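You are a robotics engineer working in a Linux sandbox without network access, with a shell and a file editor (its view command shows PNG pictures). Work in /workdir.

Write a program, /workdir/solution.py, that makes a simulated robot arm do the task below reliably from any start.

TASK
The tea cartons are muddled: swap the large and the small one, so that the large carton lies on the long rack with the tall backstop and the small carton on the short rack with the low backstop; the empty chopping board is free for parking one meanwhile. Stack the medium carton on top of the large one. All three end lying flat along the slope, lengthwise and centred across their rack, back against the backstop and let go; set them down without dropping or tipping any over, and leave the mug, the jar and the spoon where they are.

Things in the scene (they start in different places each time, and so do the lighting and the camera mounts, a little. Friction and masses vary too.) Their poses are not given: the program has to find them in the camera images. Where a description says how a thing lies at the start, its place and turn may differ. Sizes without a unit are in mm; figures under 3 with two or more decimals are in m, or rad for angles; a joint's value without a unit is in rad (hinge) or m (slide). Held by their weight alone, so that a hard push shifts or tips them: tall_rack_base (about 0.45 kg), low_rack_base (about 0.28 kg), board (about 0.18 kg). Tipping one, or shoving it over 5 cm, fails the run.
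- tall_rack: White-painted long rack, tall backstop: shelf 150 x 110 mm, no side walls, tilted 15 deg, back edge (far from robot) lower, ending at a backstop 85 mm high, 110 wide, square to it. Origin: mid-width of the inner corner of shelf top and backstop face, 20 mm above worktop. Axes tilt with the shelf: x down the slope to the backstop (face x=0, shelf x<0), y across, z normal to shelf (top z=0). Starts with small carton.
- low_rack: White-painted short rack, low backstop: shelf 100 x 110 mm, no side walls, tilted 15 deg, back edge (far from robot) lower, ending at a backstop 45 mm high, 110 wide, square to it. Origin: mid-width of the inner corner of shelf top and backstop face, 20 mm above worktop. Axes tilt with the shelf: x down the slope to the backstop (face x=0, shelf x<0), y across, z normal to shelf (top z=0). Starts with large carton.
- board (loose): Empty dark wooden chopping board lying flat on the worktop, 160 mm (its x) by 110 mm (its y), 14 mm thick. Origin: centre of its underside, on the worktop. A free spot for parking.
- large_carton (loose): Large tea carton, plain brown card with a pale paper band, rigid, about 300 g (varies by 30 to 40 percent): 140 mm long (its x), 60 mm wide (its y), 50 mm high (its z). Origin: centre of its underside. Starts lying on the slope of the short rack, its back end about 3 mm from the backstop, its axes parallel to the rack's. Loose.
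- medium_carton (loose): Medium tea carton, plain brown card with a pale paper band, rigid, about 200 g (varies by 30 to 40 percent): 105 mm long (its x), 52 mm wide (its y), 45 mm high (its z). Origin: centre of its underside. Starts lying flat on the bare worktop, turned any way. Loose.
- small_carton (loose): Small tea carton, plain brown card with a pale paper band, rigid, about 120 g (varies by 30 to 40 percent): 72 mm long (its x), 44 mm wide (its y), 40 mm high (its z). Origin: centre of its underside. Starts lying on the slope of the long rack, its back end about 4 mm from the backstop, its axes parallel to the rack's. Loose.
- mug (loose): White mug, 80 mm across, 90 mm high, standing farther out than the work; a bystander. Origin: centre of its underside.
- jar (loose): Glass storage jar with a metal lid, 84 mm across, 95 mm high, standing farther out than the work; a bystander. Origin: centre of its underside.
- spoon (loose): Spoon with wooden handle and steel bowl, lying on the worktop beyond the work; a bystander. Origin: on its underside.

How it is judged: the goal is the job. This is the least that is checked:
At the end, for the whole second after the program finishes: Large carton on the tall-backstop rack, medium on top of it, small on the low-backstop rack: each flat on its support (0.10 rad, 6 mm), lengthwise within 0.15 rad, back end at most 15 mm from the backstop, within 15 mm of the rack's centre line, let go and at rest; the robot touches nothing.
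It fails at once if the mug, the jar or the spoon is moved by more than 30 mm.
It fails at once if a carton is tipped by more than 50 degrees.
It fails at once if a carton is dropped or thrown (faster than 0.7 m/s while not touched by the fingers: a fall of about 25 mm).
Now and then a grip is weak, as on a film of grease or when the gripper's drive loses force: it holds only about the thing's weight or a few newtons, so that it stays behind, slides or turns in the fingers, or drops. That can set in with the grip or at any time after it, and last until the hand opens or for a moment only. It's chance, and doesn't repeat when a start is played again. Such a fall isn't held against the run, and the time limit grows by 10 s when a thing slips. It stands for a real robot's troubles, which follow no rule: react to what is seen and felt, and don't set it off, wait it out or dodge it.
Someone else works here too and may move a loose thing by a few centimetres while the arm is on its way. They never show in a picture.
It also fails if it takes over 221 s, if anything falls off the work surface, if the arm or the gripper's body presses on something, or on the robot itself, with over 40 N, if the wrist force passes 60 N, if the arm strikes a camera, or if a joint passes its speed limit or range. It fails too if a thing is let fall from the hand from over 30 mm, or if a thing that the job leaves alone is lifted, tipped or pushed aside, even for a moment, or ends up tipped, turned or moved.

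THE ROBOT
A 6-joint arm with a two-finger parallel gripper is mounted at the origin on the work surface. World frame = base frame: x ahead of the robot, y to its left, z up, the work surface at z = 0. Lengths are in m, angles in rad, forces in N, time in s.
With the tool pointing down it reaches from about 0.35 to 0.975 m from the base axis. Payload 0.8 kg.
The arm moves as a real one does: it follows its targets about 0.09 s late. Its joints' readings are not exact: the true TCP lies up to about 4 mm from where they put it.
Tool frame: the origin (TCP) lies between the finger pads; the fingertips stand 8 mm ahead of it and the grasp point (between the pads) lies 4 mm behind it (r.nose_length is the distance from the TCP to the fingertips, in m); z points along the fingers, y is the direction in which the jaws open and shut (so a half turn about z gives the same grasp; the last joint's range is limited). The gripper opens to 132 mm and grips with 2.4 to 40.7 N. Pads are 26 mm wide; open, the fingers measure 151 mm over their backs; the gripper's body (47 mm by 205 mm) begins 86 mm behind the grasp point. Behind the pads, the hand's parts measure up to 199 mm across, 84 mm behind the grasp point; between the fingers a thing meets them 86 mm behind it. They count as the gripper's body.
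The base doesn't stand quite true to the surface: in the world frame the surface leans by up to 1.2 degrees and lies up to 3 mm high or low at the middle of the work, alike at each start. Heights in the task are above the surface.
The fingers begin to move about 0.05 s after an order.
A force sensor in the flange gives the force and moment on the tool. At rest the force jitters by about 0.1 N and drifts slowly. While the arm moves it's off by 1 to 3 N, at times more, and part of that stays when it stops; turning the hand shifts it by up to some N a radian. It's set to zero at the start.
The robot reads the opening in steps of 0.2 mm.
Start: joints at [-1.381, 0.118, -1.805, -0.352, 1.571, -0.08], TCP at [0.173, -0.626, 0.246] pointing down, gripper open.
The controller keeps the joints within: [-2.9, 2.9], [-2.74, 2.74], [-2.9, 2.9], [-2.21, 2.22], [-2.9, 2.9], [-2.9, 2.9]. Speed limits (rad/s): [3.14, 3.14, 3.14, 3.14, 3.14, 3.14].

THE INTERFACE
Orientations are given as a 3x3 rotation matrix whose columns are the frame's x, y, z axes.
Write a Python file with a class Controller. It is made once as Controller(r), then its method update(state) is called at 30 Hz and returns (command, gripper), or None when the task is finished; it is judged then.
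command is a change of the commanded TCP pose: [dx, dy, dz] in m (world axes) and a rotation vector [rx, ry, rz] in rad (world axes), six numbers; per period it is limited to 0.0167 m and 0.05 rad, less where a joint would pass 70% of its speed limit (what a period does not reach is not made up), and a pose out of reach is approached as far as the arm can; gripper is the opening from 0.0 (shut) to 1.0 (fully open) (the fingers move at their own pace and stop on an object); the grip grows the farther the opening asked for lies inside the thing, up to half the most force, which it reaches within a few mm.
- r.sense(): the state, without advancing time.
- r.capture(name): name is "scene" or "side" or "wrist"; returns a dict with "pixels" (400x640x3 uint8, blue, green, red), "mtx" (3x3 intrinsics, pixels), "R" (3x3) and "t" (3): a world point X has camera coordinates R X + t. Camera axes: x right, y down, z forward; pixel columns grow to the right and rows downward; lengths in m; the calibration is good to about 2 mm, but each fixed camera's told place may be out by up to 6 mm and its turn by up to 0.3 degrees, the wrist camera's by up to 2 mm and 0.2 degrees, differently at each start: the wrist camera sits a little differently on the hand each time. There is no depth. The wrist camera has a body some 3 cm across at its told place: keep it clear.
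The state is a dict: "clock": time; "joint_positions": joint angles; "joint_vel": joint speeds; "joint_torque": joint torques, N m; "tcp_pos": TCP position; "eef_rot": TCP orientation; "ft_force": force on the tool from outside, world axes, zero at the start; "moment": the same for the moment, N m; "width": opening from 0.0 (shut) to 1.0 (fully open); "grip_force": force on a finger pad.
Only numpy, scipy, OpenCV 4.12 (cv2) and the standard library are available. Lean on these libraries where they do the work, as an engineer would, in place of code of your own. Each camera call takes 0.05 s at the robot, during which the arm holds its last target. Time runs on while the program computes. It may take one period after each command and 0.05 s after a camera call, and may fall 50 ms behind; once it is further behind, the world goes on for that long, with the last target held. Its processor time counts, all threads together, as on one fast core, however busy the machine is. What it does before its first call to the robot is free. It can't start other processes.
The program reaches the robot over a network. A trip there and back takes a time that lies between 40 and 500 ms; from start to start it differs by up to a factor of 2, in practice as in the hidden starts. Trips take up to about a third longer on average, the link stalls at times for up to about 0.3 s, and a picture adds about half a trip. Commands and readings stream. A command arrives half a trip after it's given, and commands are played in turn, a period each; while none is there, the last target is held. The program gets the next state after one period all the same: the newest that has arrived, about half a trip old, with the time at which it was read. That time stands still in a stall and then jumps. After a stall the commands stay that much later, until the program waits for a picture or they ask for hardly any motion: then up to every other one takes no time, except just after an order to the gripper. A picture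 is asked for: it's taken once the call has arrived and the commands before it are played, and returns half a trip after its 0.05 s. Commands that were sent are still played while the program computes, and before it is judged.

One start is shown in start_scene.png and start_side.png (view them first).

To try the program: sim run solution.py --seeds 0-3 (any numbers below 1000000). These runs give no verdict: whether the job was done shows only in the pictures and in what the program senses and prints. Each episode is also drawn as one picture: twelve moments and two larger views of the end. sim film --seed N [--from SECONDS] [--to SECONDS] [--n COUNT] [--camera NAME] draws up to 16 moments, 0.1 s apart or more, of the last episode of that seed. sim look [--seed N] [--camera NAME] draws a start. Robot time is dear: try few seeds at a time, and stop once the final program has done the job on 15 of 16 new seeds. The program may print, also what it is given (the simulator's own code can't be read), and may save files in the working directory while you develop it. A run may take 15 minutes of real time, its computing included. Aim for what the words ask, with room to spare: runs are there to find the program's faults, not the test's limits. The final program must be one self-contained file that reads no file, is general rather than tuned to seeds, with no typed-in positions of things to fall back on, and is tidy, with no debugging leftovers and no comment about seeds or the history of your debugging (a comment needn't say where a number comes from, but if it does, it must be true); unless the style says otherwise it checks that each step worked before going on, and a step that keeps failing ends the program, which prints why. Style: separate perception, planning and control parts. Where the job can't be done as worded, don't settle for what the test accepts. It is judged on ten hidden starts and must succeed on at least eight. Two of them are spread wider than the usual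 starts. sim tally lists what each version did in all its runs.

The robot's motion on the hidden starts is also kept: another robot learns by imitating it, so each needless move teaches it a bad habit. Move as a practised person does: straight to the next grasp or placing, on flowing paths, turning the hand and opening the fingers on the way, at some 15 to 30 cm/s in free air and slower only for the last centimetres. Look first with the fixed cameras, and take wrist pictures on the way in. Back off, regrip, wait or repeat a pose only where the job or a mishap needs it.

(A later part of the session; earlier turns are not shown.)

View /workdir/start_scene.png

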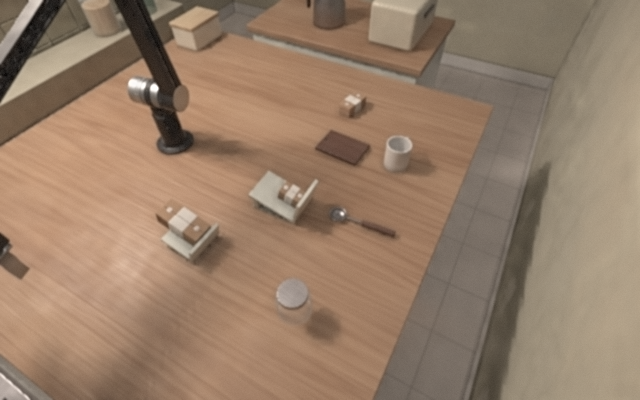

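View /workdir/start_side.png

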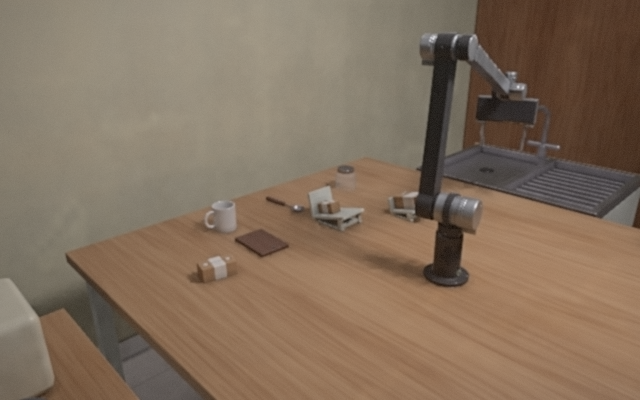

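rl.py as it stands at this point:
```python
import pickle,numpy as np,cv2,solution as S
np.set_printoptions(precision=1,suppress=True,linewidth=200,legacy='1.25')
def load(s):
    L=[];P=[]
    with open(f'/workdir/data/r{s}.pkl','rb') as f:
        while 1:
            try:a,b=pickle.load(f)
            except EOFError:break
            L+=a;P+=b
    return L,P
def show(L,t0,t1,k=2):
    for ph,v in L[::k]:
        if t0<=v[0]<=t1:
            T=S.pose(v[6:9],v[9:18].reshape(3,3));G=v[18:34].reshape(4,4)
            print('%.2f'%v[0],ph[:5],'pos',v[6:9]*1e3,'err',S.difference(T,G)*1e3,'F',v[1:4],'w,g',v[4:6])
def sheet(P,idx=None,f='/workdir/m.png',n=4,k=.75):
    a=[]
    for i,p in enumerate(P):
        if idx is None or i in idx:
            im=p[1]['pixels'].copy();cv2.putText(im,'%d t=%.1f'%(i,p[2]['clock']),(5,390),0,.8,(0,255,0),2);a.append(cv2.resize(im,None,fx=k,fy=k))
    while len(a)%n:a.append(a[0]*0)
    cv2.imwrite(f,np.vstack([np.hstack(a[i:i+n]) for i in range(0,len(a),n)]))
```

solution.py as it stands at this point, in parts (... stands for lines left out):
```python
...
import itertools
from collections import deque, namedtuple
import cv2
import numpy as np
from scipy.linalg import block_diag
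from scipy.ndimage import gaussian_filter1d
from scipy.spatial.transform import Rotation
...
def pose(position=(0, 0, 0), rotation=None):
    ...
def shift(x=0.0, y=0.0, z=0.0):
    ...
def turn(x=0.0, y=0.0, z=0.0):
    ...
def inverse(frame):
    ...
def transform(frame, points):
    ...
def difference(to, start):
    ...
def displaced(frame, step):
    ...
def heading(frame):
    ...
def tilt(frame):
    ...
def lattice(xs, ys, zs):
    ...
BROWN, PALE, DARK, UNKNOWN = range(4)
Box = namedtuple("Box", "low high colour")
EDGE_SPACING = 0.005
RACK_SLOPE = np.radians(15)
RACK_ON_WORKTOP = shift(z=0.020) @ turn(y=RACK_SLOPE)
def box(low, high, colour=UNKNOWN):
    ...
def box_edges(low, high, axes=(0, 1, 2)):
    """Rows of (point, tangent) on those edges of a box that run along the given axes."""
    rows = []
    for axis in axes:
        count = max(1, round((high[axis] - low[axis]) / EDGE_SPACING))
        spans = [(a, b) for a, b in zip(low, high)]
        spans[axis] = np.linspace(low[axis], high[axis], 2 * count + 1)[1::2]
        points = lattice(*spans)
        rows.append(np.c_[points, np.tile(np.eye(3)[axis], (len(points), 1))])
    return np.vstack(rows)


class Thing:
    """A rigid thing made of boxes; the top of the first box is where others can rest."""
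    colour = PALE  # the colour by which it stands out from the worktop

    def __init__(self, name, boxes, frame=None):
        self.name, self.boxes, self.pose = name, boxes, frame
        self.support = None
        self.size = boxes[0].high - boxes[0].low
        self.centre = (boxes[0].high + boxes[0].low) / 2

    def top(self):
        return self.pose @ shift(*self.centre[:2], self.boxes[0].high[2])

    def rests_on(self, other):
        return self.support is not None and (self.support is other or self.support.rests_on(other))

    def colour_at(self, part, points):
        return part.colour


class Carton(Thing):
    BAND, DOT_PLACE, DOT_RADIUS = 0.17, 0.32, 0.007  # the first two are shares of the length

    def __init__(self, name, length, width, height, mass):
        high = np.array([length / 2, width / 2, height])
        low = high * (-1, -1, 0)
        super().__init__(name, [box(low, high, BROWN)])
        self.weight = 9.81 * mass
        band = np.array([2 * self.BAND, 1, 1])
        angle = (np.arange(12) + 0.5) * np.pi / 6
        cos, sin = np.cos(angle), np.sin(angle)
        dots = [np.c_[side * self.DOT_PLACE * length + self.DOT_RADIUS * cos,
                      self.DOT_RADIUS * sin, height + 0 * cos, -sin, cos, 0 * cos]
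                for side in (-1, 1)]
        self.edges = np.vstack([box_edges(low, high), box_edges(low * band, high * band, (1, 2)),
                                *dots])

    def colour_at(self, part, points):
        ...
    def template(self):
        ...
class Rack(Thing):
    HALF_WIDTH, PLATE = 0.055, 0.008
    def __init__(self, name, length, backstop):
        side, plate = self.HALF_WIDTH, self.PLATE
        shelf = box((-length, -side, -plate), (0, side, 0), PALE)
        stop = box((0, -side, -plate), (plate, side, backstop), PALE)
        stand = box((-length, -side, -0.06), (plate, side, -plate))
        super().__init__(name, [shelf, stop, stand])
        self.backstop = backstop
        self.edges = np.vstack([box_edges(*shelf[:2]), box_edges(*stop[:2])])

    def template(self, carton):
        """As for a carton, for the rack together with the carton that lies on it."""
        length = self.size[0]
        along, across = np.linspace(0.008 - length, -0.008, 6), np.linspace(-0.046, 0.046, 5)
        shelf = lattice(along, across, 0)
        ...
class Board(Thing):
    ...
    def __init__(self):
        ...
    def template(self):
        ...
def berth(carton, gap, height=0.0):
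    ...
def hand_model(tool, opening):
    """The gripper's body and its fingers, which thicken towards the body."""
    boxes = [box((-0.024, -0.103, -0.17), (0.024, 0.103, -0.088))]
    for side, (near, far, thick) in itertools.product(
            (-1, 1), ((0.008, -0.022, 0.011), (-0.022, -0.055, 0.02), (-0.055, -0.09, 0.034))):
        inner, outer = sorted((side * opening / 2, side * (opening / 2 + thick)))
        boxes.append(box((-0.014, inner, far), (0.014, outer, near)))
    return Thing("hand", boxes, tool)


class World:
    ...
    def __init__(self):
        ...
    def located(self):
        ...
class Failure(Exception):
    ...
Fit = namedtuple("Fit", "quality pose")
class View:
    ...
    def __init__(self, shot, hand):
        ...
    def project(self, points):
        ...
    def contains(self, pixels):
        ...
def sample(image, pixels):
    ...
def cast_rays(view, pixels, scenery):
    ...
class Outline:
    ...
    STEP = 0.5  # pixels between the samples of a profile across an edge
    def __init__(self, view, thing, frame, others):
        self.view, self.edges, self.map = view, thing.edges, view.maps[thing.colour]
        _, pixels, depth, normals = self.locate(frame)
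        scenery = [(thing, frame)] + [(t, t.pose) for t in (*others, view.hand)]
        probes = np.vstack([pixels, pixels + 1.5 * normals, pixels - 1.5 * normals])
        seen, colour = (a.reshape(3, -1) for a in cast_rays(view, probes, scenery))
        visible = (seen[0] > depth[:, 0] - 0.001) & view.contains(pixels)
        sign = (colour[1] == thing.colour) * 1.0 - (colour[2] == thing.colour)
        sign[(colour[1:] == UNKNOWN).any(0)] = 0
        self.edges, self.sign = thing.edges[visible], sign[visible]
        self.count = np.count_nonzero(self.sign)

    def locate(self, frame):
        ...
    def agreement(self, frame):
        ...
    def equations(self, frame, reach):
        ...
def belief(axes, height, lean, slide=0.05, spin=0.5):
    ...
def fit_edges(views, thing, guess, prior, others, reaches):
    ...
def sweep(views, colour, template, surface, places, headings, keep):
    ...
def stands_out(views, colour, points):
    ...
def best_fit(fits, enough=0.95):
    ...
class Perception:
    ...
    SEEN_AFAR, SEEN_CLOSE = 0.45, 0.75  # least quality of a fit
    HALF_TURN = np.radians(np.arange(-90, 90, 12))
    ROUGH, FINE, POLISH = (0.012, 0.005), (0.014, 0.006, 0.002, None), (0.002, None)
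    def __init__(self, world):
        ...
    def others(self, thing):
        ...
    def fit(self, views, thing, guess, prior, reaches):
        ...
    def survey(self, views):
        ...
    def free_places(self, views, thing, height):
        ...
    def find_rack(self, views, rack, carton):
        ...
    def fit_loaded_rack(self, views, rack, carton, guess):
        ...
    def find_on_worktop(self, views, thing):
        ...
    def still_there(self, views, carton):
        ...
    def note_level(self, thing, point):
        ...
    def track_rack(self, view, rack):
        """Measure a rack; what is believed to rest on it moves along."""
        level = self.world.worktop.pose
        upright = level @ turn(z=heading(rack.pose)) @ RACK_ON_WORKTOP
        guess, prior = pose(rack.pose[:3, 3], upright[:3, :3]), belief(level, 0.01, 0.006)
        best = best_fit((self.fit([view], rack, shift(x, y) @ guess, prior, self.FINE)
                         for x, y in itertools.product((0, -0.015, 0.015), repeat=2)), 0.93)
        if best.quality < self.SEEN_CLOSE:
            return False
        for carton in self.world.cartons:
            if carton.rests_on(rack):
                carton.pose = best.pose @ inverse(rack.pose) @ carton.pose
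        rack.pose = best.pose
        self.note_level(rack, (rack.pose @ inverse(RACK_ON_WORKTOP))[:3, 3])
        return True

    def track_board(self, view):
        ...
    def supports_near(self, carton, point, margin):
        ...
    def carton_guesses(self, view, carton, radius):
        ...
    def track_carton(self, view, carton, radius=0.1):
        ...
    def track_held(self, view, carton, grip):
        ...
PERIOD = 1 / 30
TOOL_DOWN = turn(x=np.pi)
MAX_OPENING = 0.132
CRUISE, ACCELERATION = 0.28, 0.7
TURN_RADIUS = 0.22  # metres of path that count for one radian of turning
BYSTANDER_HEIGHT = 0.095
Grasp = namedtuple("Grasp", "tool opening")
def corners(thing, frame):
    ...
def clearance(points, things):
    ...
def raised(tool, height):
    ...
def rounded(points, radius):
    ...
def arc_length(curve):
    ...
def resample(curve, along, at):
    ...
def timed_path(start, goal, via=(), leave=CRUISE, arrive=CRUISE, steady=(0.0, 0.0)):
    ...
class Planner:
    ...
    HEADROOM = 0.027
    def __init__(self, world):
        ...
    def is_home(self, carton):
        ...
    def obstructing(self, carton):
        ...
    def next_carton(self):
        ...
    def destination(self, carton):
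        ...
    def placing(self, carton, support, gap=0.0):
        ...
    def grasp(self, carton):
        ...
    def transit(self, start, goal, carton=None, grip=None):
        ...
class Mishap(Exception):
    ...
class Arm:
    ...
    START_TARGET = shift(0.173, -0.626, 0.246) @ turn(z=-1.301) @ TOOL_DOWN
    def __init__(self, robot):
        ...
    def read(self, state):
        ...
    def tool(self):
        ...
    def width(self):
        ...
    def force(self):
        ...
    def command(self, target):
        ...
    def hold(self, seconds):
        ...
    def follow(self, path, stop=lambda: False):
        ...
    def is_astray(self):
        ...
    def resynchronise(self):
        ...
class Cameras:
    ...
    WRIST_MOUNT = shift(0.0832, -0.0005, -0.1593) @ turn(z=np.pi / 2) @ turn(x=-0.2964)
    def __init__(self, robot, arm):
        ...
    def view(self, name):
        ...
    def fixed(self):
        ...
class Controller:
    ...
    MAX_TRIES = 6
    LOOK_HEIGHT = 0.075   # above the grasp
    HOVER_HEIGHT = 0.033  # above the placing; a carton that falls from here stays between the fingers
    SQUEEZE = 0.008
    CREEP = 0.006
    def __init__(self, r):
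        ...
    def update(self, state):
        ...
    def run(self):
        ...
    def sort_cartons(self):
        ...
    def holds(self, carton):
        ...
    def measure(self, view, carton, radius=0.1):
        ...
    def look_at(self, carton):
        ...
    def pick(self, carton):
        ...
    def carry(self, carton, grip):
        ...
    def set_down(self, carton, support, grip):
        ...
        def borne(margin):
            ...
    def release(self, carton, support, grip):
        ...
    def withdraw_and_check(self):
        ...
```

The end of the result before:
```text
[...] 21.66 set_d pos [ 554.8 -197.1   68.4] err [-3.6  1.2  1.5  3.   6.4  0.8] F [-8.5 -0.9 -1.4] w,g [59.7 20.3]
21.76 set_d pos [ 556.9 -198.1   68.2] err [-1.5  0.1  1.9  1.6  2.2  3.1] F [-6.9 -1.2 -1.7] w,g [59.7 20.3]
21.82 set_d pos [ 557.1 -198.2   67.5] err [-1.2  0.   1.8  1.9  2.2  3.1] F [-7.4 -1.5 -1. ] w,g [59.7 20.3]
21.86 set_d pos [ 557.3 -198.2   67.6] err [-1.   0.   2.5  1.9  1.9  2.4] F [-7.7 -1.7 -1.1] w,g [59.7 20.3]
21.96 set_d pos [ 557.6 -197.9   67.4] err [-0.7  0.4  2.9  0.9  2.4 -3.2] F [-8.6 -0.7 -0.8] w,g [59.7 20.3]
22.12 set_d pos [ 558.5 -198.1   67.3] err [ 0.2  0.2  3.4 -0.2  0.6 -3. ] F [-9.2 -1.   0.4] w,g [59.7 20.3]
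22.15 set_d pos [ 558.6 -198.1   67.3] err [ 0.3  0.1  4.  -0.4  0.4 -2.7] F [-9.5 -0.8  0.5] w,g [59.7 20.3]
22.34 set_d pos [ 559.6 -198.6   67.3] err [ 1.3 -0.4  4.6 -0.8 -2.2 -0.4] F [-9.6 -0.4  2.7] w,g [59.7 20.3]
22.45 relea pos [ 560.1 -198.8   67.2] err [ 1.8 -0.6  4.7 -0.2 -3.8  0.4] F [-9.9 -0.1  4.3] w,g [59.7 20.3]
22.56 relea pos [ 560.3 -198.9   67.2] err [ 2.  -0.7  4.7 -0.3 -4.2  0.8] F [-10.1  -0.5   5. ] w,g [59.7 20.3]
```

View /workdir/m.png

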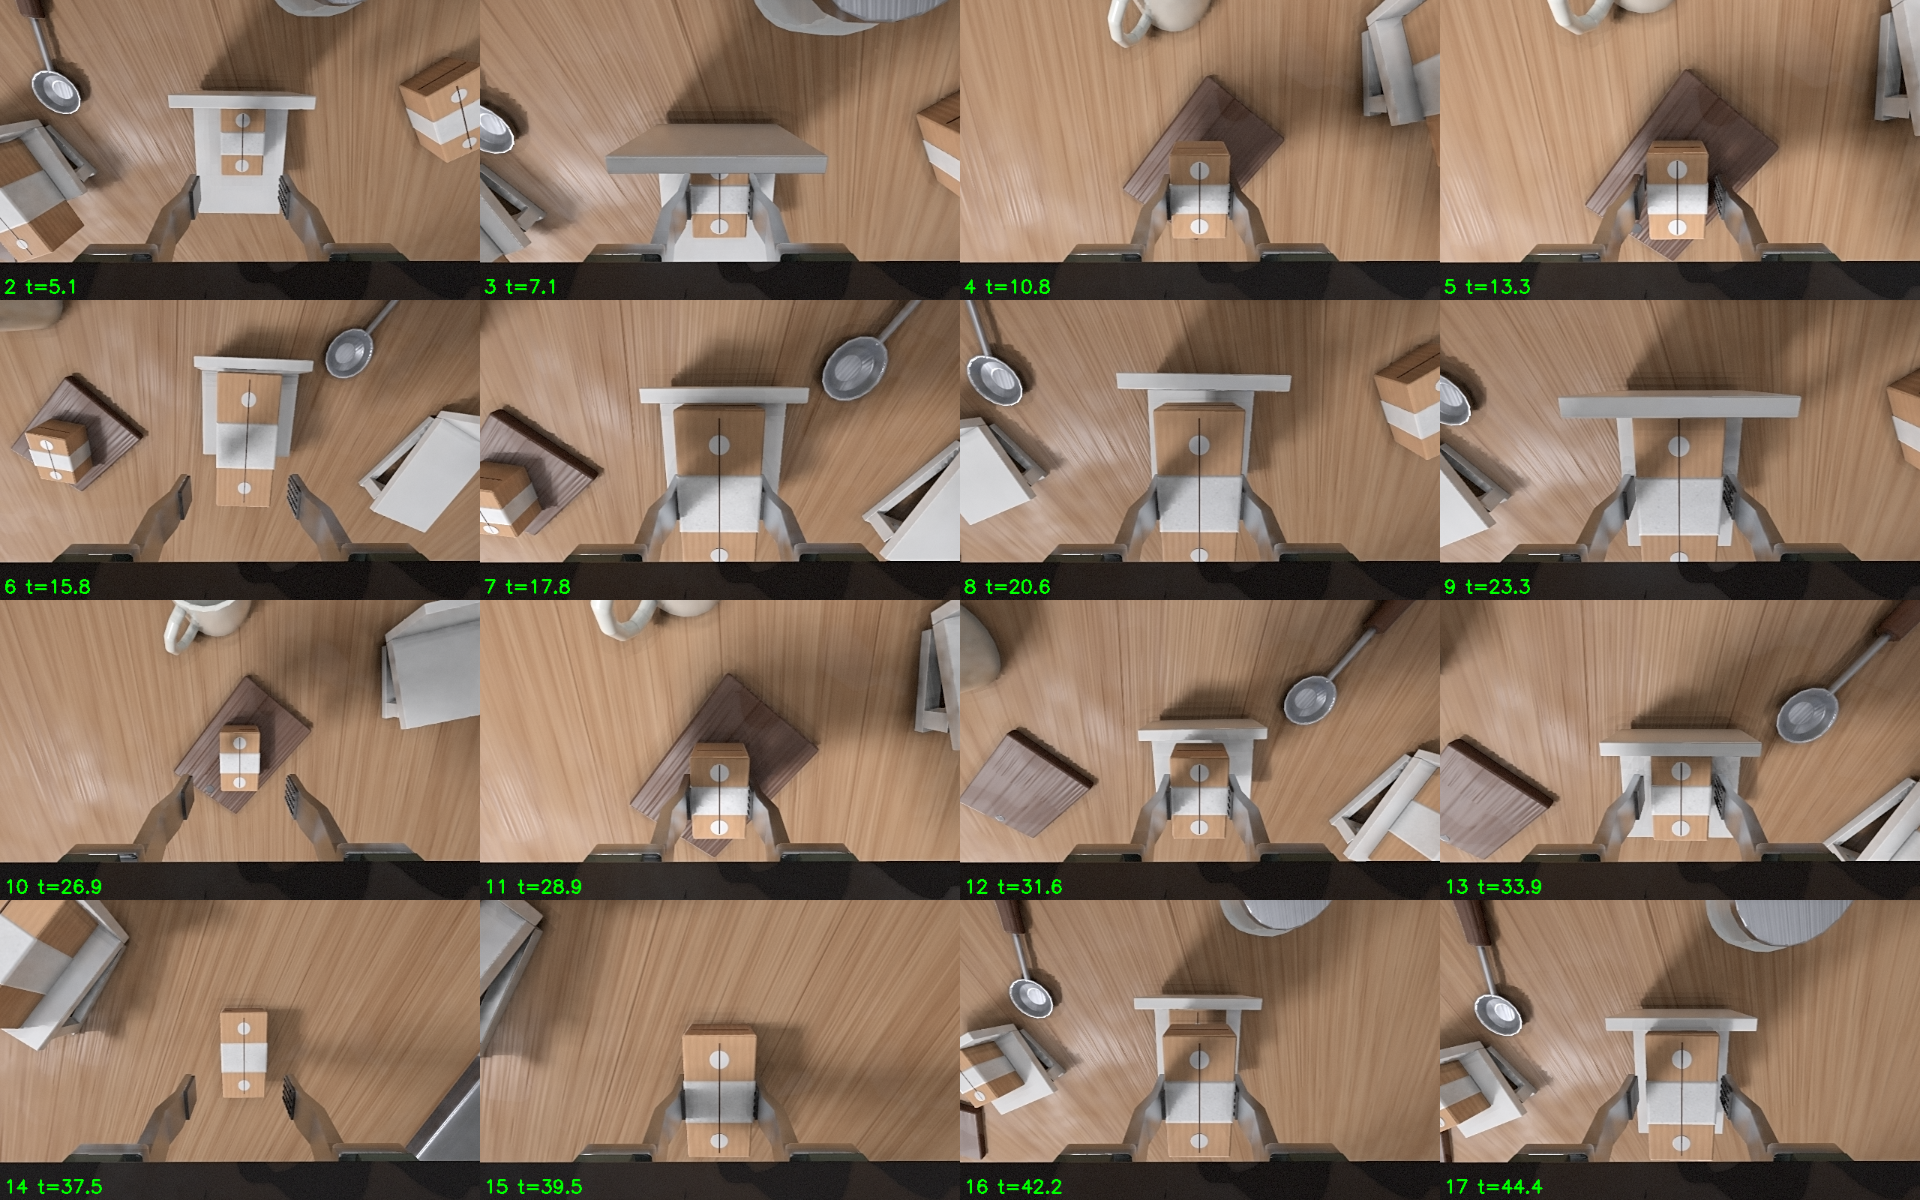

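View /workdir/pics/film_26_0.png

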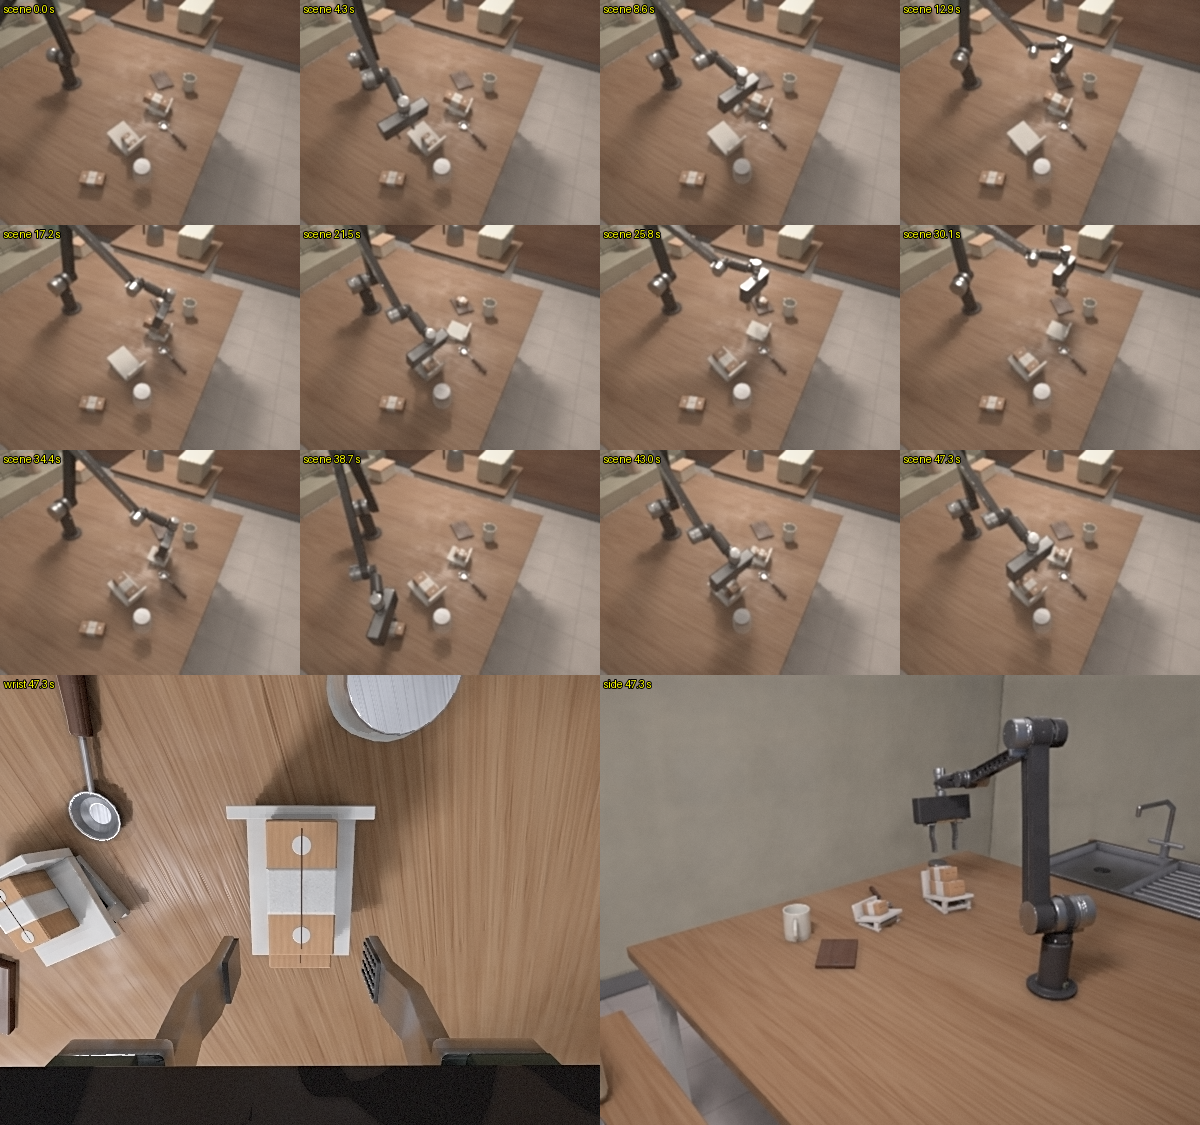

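```bash
cd /workdir; cat > t3.py <<'E'
from rl import *
def setup(p):
    W=S.World();Pc=S.Perception(W);N={t.name:t for t in (W.tall,W.low,W.board,*W.cartons,W.worktop)}
    for n,(T,s) in p[3].items(): N[n].pose=T;N[n].support=N.get(s)
    sh=p[1];tool=S.inverse(S.Cameras.WRIST_MOUNT@S.pose(sh['t'],sh['R']))
    return W,Pc,S.View(sh,S.hand_model(tool,p[2]['width']*.132))
def draw(shot,view,P,k=4):
    im=cv2.resize(shot['pixels'],None,fx=k,fy=k,interpolation=cv2.INTER_CUBIC)
    for t in P.world.located():
        o=S.Outline(view,t,t.pose,P.others(t))
        if not len(o.edges): continue
        for p,s in zip(o.locate(t.pose)[1],o.sign):
            x,y=np.round((p+.5)*k-1).astype(int); im[y:y+2,x:x+2]=(0,255,0) if s else (255,0,0)
    return im
if __name__=='__main__':
    L,P=load(0);ims=[]
    for i,c,r,held in((2,'small','tall',0),(7,'large','low',1),(8,'large','tall',1),(12,'small','low',1),(13,'small','low',1),(17,'medium','tall',1)):
        W,Pc,V=setup(P[i]);c=getattr(W,c);r=getattr(W,r)
        for _ in range(2):
            if held: c.support=None;g=Pc.track_held(V,c,S.TOOL_DOWN@S.shift(z=-c.size[2]/2));Pc.track_rack(V,r)
            else: Pc.track_rack(V,r);Pc.track_carton(V,c)
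            print(i,S.difference(S.inverse(r.pose)@c.pose,np.eye(4))*1e3,r.pose[:3,3]*1e3)
        ims.append(draw(P[i][1],V,Pc)[380:1340,960:1600])
    cv2.imwrite('m.png',np.vstack([np.hstack(ims[:3]),np.hstack(ims[3:])]))
E
python3 t3.py; python3 - <<'E'
import pickle,numpy as np
np.set_printoptions(precision=1,suppress=True,linewidth=200)
log,pics=pickle.load(open('/workdir/data/p1.pkl','rb'))
q0=log[222][0]['joint_positions']
for st,p,R in log[222:262:2]: print(st['clock'],(st['joint_positions']-q0)*1e3,st['joint_torque'],st['tcp_pos']*1e3)
E
```

View /workdir/m.png

```text
2 [-42.5  -2.4  -5.    0.3  -1.9  -7.1] [ 617.6 -214.9   25.3]
2 [-42.2  -2.4  -4.9   0.3  -2.1  -8.3] [ 617.7 -214.9   25.7]
7 [-76.5   3.9   0.2   3.2  27.7 -10.8] [644.2  91.3  22.7]
7 [-76.6   3.9   0.    3.1  25.4 -11. ] [644.3  91.3  22.6]
8 [-81.8   1.1  34.9 -16.7 -31.    9.9] [ 615.6 -214.8   23.3]
8 [-81.8   1.1  34.9 -16.7 -31.    9.9] [ 615.6 -214.8   23.3]
12 [-43.8   3.7  34.2   8.7  18.5 -27.6] [636.1  90.2  23.1]
12 [-43.8   3.7  34.1   8.6  18.5 -27.6] [636.1  90.3  23.1]
13 [-39.9   0.6  -0.5   8.   70.  -21.7] [640.1  90.5  23. ]
13 [-40.2  -0.   -1.    3.9  70.1  -9.8] [641.1  90.8  23.8]
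17 [-56.3  -0.1  47.6   6.7  56.7  -0. ] [ 626.  -218.    25.7]
17 [-57.2  -0.3  47.1   6.5  68.7   2.3] [ 626.3 -217.9   25.8]
7.775 [0. 0. 0. 0. 0. 0.] [ 1.4 -9.6 14.9 -2.6  0.1 -0. ] [ 528.3 -447.7  213.5]
7.9167 [ 0.  -0.   0.  -0.1 -0.   0. ] [ 1.4 -9.  14.7 -2.7  0.1 -0. ] [ 528.3 -447.7  213.5]
7.9833 [ 0.   0.5  0.1 -1.8 -0.  -0. ] [ 1.4 -9.3 13.5 -2.6  0.1 -0. ] [ 528.7 -448.   213.6]
8.05 [ 0.   2.3  0.2 -5.9 -0.2 -0. ] [ 1.3 -9.1 10.9 -2.6  0.1 -0. ] [ 529.3 -448.7  213. ]
8.0917 [  0.    4.4   0.1 -10.2   0.1   0. ] [ 1.2 -9.2  8.3 -2.6  0.1 -0. ] [ 530.  -449.3  212.2]
8.1583 [  0.    9.1  -0.8 -22.    0.1   0. ] [ 1.1 -8.8  6.4 -2.4  0.1 -0. ] [ 531.5 -450.9  210.4]
8.25 [  0.   18.8 -11.1 -42.4   0.2   0. ] [ 1.1 -8.5  6.3 -2.4  0.1  0. ] [ 531.6 -451.   201. ]
8.3167 [  0.   29.1 -24.1 -58.7   0.1   0. ] [ 1.  -9.7  7.2 -2.7  0.1  0. ] [ 530.2 -449.5  189.1]
8.375 [  0.   39.2 -35.  -75.8  -0.3  -0. ] [  0.9 -10.1   7.4  -2.8   0.1   0. ] [ 529.3 -448.7  178.7]
8.4417 [  0.   50.8 -45.  -96.8  -0.   -0. ] [  0.9 -10.4   7.2  -2.7   0.1   0. ] [ 529.1 -448.5  168.4]
8.5 [  -0.1   59.5  -52.6 -111.5    0.     0. ] [  0.9 -10.2   7.4  -2.8   0.1   0. ] [ 528.7 -448.2  160.5]
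8.5667 [   0.    69.1  -59.3 -129.6    0.5    0. ] [  0.8 -10.2   6.8  -2.6   0.1   0. ] [ 529.1 -448.3  153.1]
8.6333 [   0.    78.   -65.8 -144.4    0.1   -0. ] [  0.7 -10.4   6.9  -2.7   0.1   0. ] [ 528.8 -448.2  145.8]
8.7 [  -0.    85.3  -71.7 -155.2   -0.1    0. ] [  0.7 -11.    7.3  -2.8   0.1   0. ] [ 528.2 -447.6  139.3]
8.775 [   0.    90.5  -75.3 -163.7    0.2   -0. ] [  0.6 -11.1   7.2  -2.8   0.1   0. ] [ 528.1 -447.4  135.1]
8.8417 [  -0.    92.   -76.2 -167.6    0.1    0. ] [  0.5 -10.6   6.9  -2.7   0.1   0. ] [ 528.3 -447.7  134.2]
8.8917 [  -0.    92.4  -75.9 -169.5    0.4    0. ] [  0.4 -10.3   6.6  -2.6   0.1   0. ] [ 528.7 -448.   134.4]
8.925 [   0.    92.5  -75.9 -170.     0.3   -0. ] [  0.4 -10.2   6.6  -2.6   0.1   0. ] [ 528.8 -448.1  134.4]
8.9917 [  -0.    92.5  -76.2 -170.1    0.4    0. ] [  0.3 -10.2   6.7  -2.6   0.1   0. ] [ 528.7 -448.   134.3]
9.1083 [   0.    92.5  -76.6 -170.1    0.2   -0. ] [  0.2 -10.2   6.7  -2.6   0.1   0. ] [ 528.6 -447.8  134. ]
```

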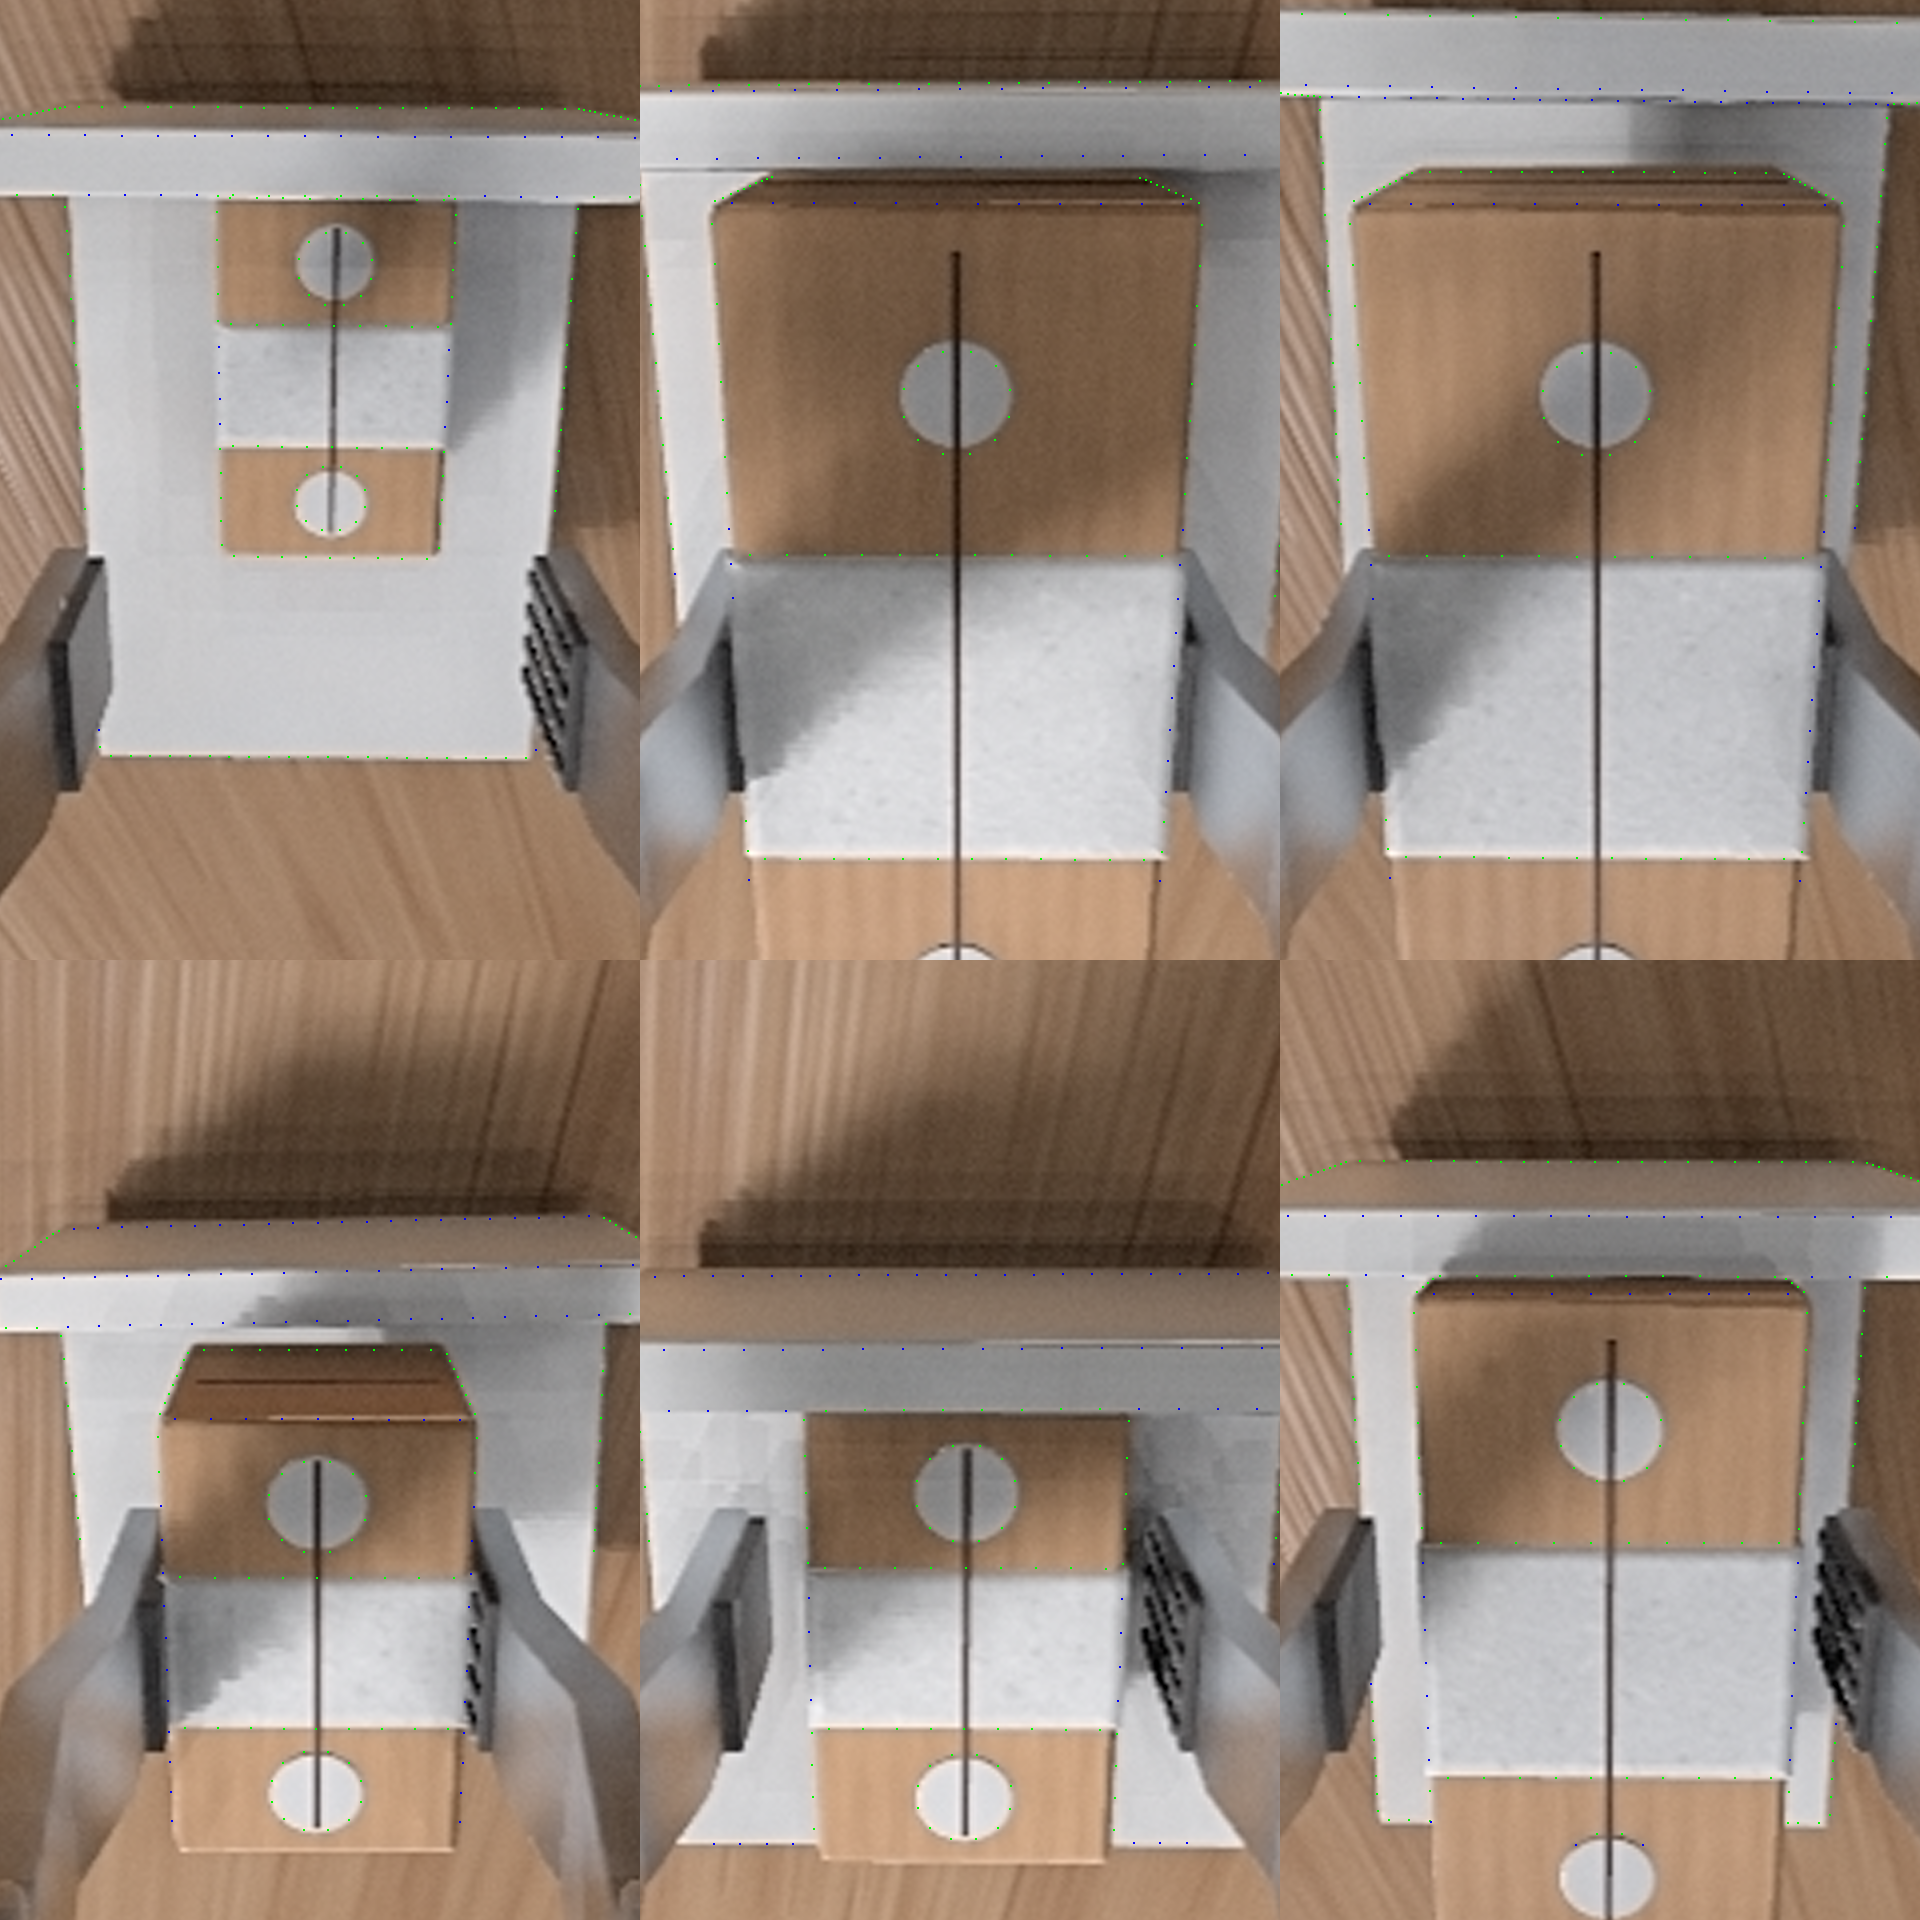

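```bash
cd /workdir; export OMP_NUM_THREADS=1; python3 - <<'E'
s=open('solution.py').read()
s=s.replace("""  # the first two are shares of the length
""","""  # the first two are shares of the length
    BAND_RELIEF, DOT_RELIEF, INSET = 0.0006, 0.0006, 0.0
""")
s=s.replace("height + 0 * cos","height + self.DOT_RELIEF + 0 * cos")
s=s.replace("""        self.edges = np.vstack([box_edges(low, high), box_edges(low * band, high * band, (1, 2)),
                                *dots])""","""        relief = self.BAND_RELIEF * np.array([0, 1, 1])
        self.edges = np.vstack([box_edges(low + self.INSET, high - self.INSET), *dots,
                                box_edges(low * band - relief, high * band + relief, (1, 2))])""")
s=s.replace("""        self.backstop = backstop
        self.edges = np.vstack([box_edges(*shelf[:2]), box_edges(*stop[:2])])
""","""        self.backstop = backstop
        self.back_colour = PALE  # when shaded, the backstop's back takes on the worktop's brown
        self.edges = np.vstack([box_edges(*shelf[:2]), box_edges(*stop[:2])])

    def colour_at(self, part, points):
        back = (points[:, 0] > self.PLATE - 1e-5) & (part.colour == PALE)
        return np.where(back, self.back_colour, part.colour)
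""")
s=s.replace("""        best = best_fit((self.fit([view], rack, shift(x, y) @ guess, prior, self.FINE)
                         for x, y in itertools.product((0, -0.015, 0.015), repeat=2)), 0.93)
""","""
        def fits():
            offsets = (0, -0.015, 0.015)
            for x, y, colour in itertools.product(offsets, offsets, (BROWN, PALE)):
                rack.back_colour = colour
                yield self.fit([view], rack, shift(x, y) @ guess, prior, self.FINE)

        best = best_fit(fits(), 0.92)
""")
s=s.replace("""    boxes = [box((-0.024, -0.103, -0.17), (0.024, 0.103, -0.088))]""","""    boxes = [box((-0.024, -0.103, -0.17), (0.024, 0.103, -0.098)),
             box((-0.012, -0.103, -0.098), (0.012, 0.103, -0.088))]""")
s=s.replace("depth[:, 0] - 0.001)","depth[:, 0] - 0.0015)")
open('solution.py','w').write(s)
E
cat > t4.py <<'E'
from t3 import *
L,P=load(0)
cs={2:'small',4:'small',5:'small',6:'large',7:'large',8:'large',9:'large',10:'small',11:'small',12:'small',13:'small',14:'medium',15:'medium',16:'medium',17:'medium'}
rs={2:'tall',6:'low',7:'low',8:'tall',9:'tall',12:'low',13:'low',16:'tall',17:'tall'}
def res(V,t,Pc):
    o=S.Outline(V,t,t.pose,Pc.others(t));pts,px,d,n=o.locate(t.pose)
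    pr=S.sample(V.grey,px[:,None]+n[:,None]*np.array([[-.5],[.5]]));return np.mean(np.abs(pr[:,1]-pr[:,0])/pr.mean(1))
def evc(v=0):
    r=[]
    for i,c in list(cs.items())+[(6,'small')]:
        W,Pc,V=setup(P[i][:3]+(P[min(i+1,17)][3],));c=getattr(W,c)
        if i==17:c.pose=V.hand.pose@S.TOOL_DOWN@S.shift(z=-.025)
        c.pose=Pc.fit([V],c,c.pose,S.belief(c.pose,.02,.2),Pc.FINE+(None,)).pose;r.append(res(V,c,Pc))
        if v:print(i,S.difference(S.TOOL_DOWN@S.inverse(V.hand.pose)@c.pose,np.eye(4))*1e3,c.pose[:3,3]*1e3,c.pose[2,0].round(3)*1000)
    return np.mean(r)*1e3
def evr(v=0):
    r=[]
    for i,c in rs.items():
        W,Pc,V=setup(P[i][:3]+(P[min(i+1,17)][3],));c=getattr(W,c);Pc.track_rack(V,c);r.append(res(V,c,Pc))
        if v:print(i,c.pose[:3,3]*1e3,c.back_colour)
    return np.mean(r)*1e3
for _ in range(2):
  for cl,n,vals,f in [(S.Carton,'BAND_RELIEF',np.arange(0,.0016,.0003),evc),(S.Carton,'DOT_RELIEF',np.arange(0,.002,.0003),evc),(S.Carton,'INSET',np.arange(-.0003,.001,.0003),evc),(S.Carton,'BAND',[.165,.1675,.17,.1725,.175],evc),(S.Carton,'DOT_PLACE',[.31,.315,.32,.325,.33],evc),(S.Rack,'PLATE',[.0075,.008,.0085,.009,.0095,.01,.011],evr)]:
    sc=[]
    for v in vals:setattr(cl,n,v);sc.append(f())
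    setattr(cl,n,vals[np.argmax(sc)]);print(n,getattr(cl,n),np.array(sc))
evc(1);evr(1)
log,pics=pickle.load(open('/workdir/data/p1.pkl','rb'))
q=np.array([l[0]['joint_positions'] for l in log]);p=np.array([l[0]['tcp_pos'] for l in log]);Z=np.array([l[0]['eef_rot'][:,2] for l in log])
rad=lambda v:v[:,0]*np.cos(q[:,0])+v[:,1]*np.sin(q[:,0])+1j*v[:,2]
a=q[:,1];b=a-q[:,2];c=b+q[:,3]
A=np.c_[np.ones(len(q)),np.exp(-1j*a),np.exp(-1j*b),np.exp(-1j*c),rad(Z)];x=np.linalg.lstsq(A,rad(p))[0];print(x*1e3,np.abs(A@x-rad(p)).max())
E
python3 t4.py
```

```text
Traceback (most recent call last):
  File "/workdir/t4.py", line 25, in <module>
    for v in vals:setattr(cl,n,v);sc.append(f())
                                            ~^^
  File "/workdir/t4.py", line 13, in evc
    c.pose=Pc.fit([V],c,c.pose,S.belief(c.pose,.02,.2),Pc.FINE+(None,)).pose;r.append(res(V,c,Pc))
                                                                                      ~~~^^^^^^^^
  File "/workdir/t4.py", line 7, in res
    pr=S.sample(V.grey,px[:,None]+n[:,None]*np.array([[-.5],[.5]]));return np.mean(np.abs(pr[:,1]-pr[:,0])/pr.mean(1))
  File "/workdir/solution.py", line 264, in sample
    return cv2.remap(image, pixels.astype(np.float32), None, cv2.INTER_LINEAR,
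           ~~~~~~~~~^^^^^^^^^^^^^^^^^^^^^^^^^^^^^^^^^^^^^^^^^^^^^^^^^^^^^^^^^^
cv2.error: OpenCV(4.12.0) /io/opencv/modules/imgproc/src/imgwarp.cpp:1703: error: (-215:Assertion failed) !_map1.empty() in function 'remap'
```

```bash
cd /workdir; export OMP_NUM_THREADS=1; sed -i 's/setup(P\[i\]\[:3\]+(P\[min(i+1,17)\]\[3\],))/setup(P[i])/; s/if i==17:c.pose=V.hand.pose@S.TOOL_DOWN@S.shift(z=-.025)/if i%4!=2:c.pose=V.hand.pose@S.TOOL_DOWN@S.shift(z=-c.size[2]\/2)/; s/c=getattr(W,c);Pc.track_rack/c=getattr(W,c);k=getattr(W,cs[i]);k.pose=V.hand.pose@S.TOOL_DOWN@S.shift(z=-k.size[2]\/2) if i%4!=2 else k.pose;Pc.track_rack/' t4.py; python3 t4.py
```

```text
BAND_RELIEF 0.0006 [164.5 168.5 170.6 168.8 169.9 161.9]
DOT_RELIEF 0.0006 [168.3 168.7 170.6 170.6 170.3 169.3 170.3]
INSET 0.0003 [159.  170.6 174.7 173.1 165.7]
BAND 0.165 [179.2 178.2 174.7 170.3 165.9]
DOT_PLACE 0.33 [161.2 170.4 179.2 187.3 191.6]
PLATE 0.01 [165.1 176.2 191.2 231.6 253.7 256.2 213.3]
BAND_RELIEF 0.0009 [183.8 187.  191.6 195.5 192.5 181.9]
DOT_RELIEF 0.0006 [186.  192.6 195.5 192.5 188.3 184.  180. ]
INSET 0.0003 [178.3 188.1 195.5 187.1 166. ]
BAND 0.165 [195.5 190.9 183.6 178.7 172.8]
DOT_PLACE 0.33 [158.7 167.3 174.9 185.4 195.5]
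PLATE 0.01 [165.1 176.2 191.2 231.6 253.7 256.2 213.3]
2 [ 30.   -3.3 -83.5  -0.4 -63.3 -10.7] [ 580.3 -206.6   34.9] -203.0
4 [  0.8   0.4 -20.9  13.6   8.3  -1.5] [498.8 317.8  53. ] 83.0
5 [  6.5   1.8 -13.8  10.6 -28.5   1. ] [506.4 316.5  20.8] 63.0
6 [ 26.8  -6.2 -90.6  16.9 -29.5 -36.3] [573.9  85.4  44. ] -234.0
7 [ -0.5  -0.1 -26.   -4.8  -5.1  -0.6] [572.1  84.2  42.7] -260.0
8 [ -0.3  -0.3 -26.   -8.3  -9.3   0.3] [ 550.1 -194.9   79.4] -228.0
9 [ -1.5   0.2 -23.2  -2.    5.4   4.8] [ 553.7 -197.1   41.7] -268.0
10 [  5.   -0.4 -95.7   2.2 -74.2  -2.6] [506.5 316.7  22.4] 70.0
11 [ -1.4  -0.1 -23.3  -3.4  -7.5  -3. ] [501.7 316.5  16. ] 8.0
12 [ -2.1  -0.1 -24.1  -3.2  -4.4  -3. ] [603.9  88.4  66.9] -239.0
13 [ -0.6  -1.3 -19.7  -2.7  35.   -2. ] [605.3  84.1  32.7] -259.0
14 [   5.7   -5.7 -110.9   -8.1  -20.2   10.7] [ 539.4 -442.2    6.2] 19.0
15 [ -1.2   0.2 -25.3   2.2   4.3  -0.1] [ 538.2 -443.1    3.5] -4.0
16 [ -1.7   0.1 -25.9   1.9   0.5  -2.8] [ 578.4 -206.   119.6] -243.0
17 [ -2.4  -2.4 -23.3 -15.   33.7  -4. ] [ 586.5 -208.2   85.7] -251.0
6 [   6.2  231.9 -121.6   38.2 -275.3 -224.9] [503.9 314.6  19.2] 10.0
2 [ 615.3 -214.7   23.2] 0
6 [642.5  91.   23.1] 0
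7 [642.4  91.   23. ] 0
8 [ 615.5 -214.9   23.3] 0
9 [ 619.8 -216.1   23.3] 0
12 [634.4  89.9  23. ] 0
13 [639.3  90.5  22.5] 0
16 [ 619.4 -215.7   23.6] 0
17 [ 623.6 -217.    23.4] 0
[  0. +207.2j  -0. +425.5j  -0. +464.2j   0. +162.1j 223.3  -0.j ] 7.850462293418876e-16
```

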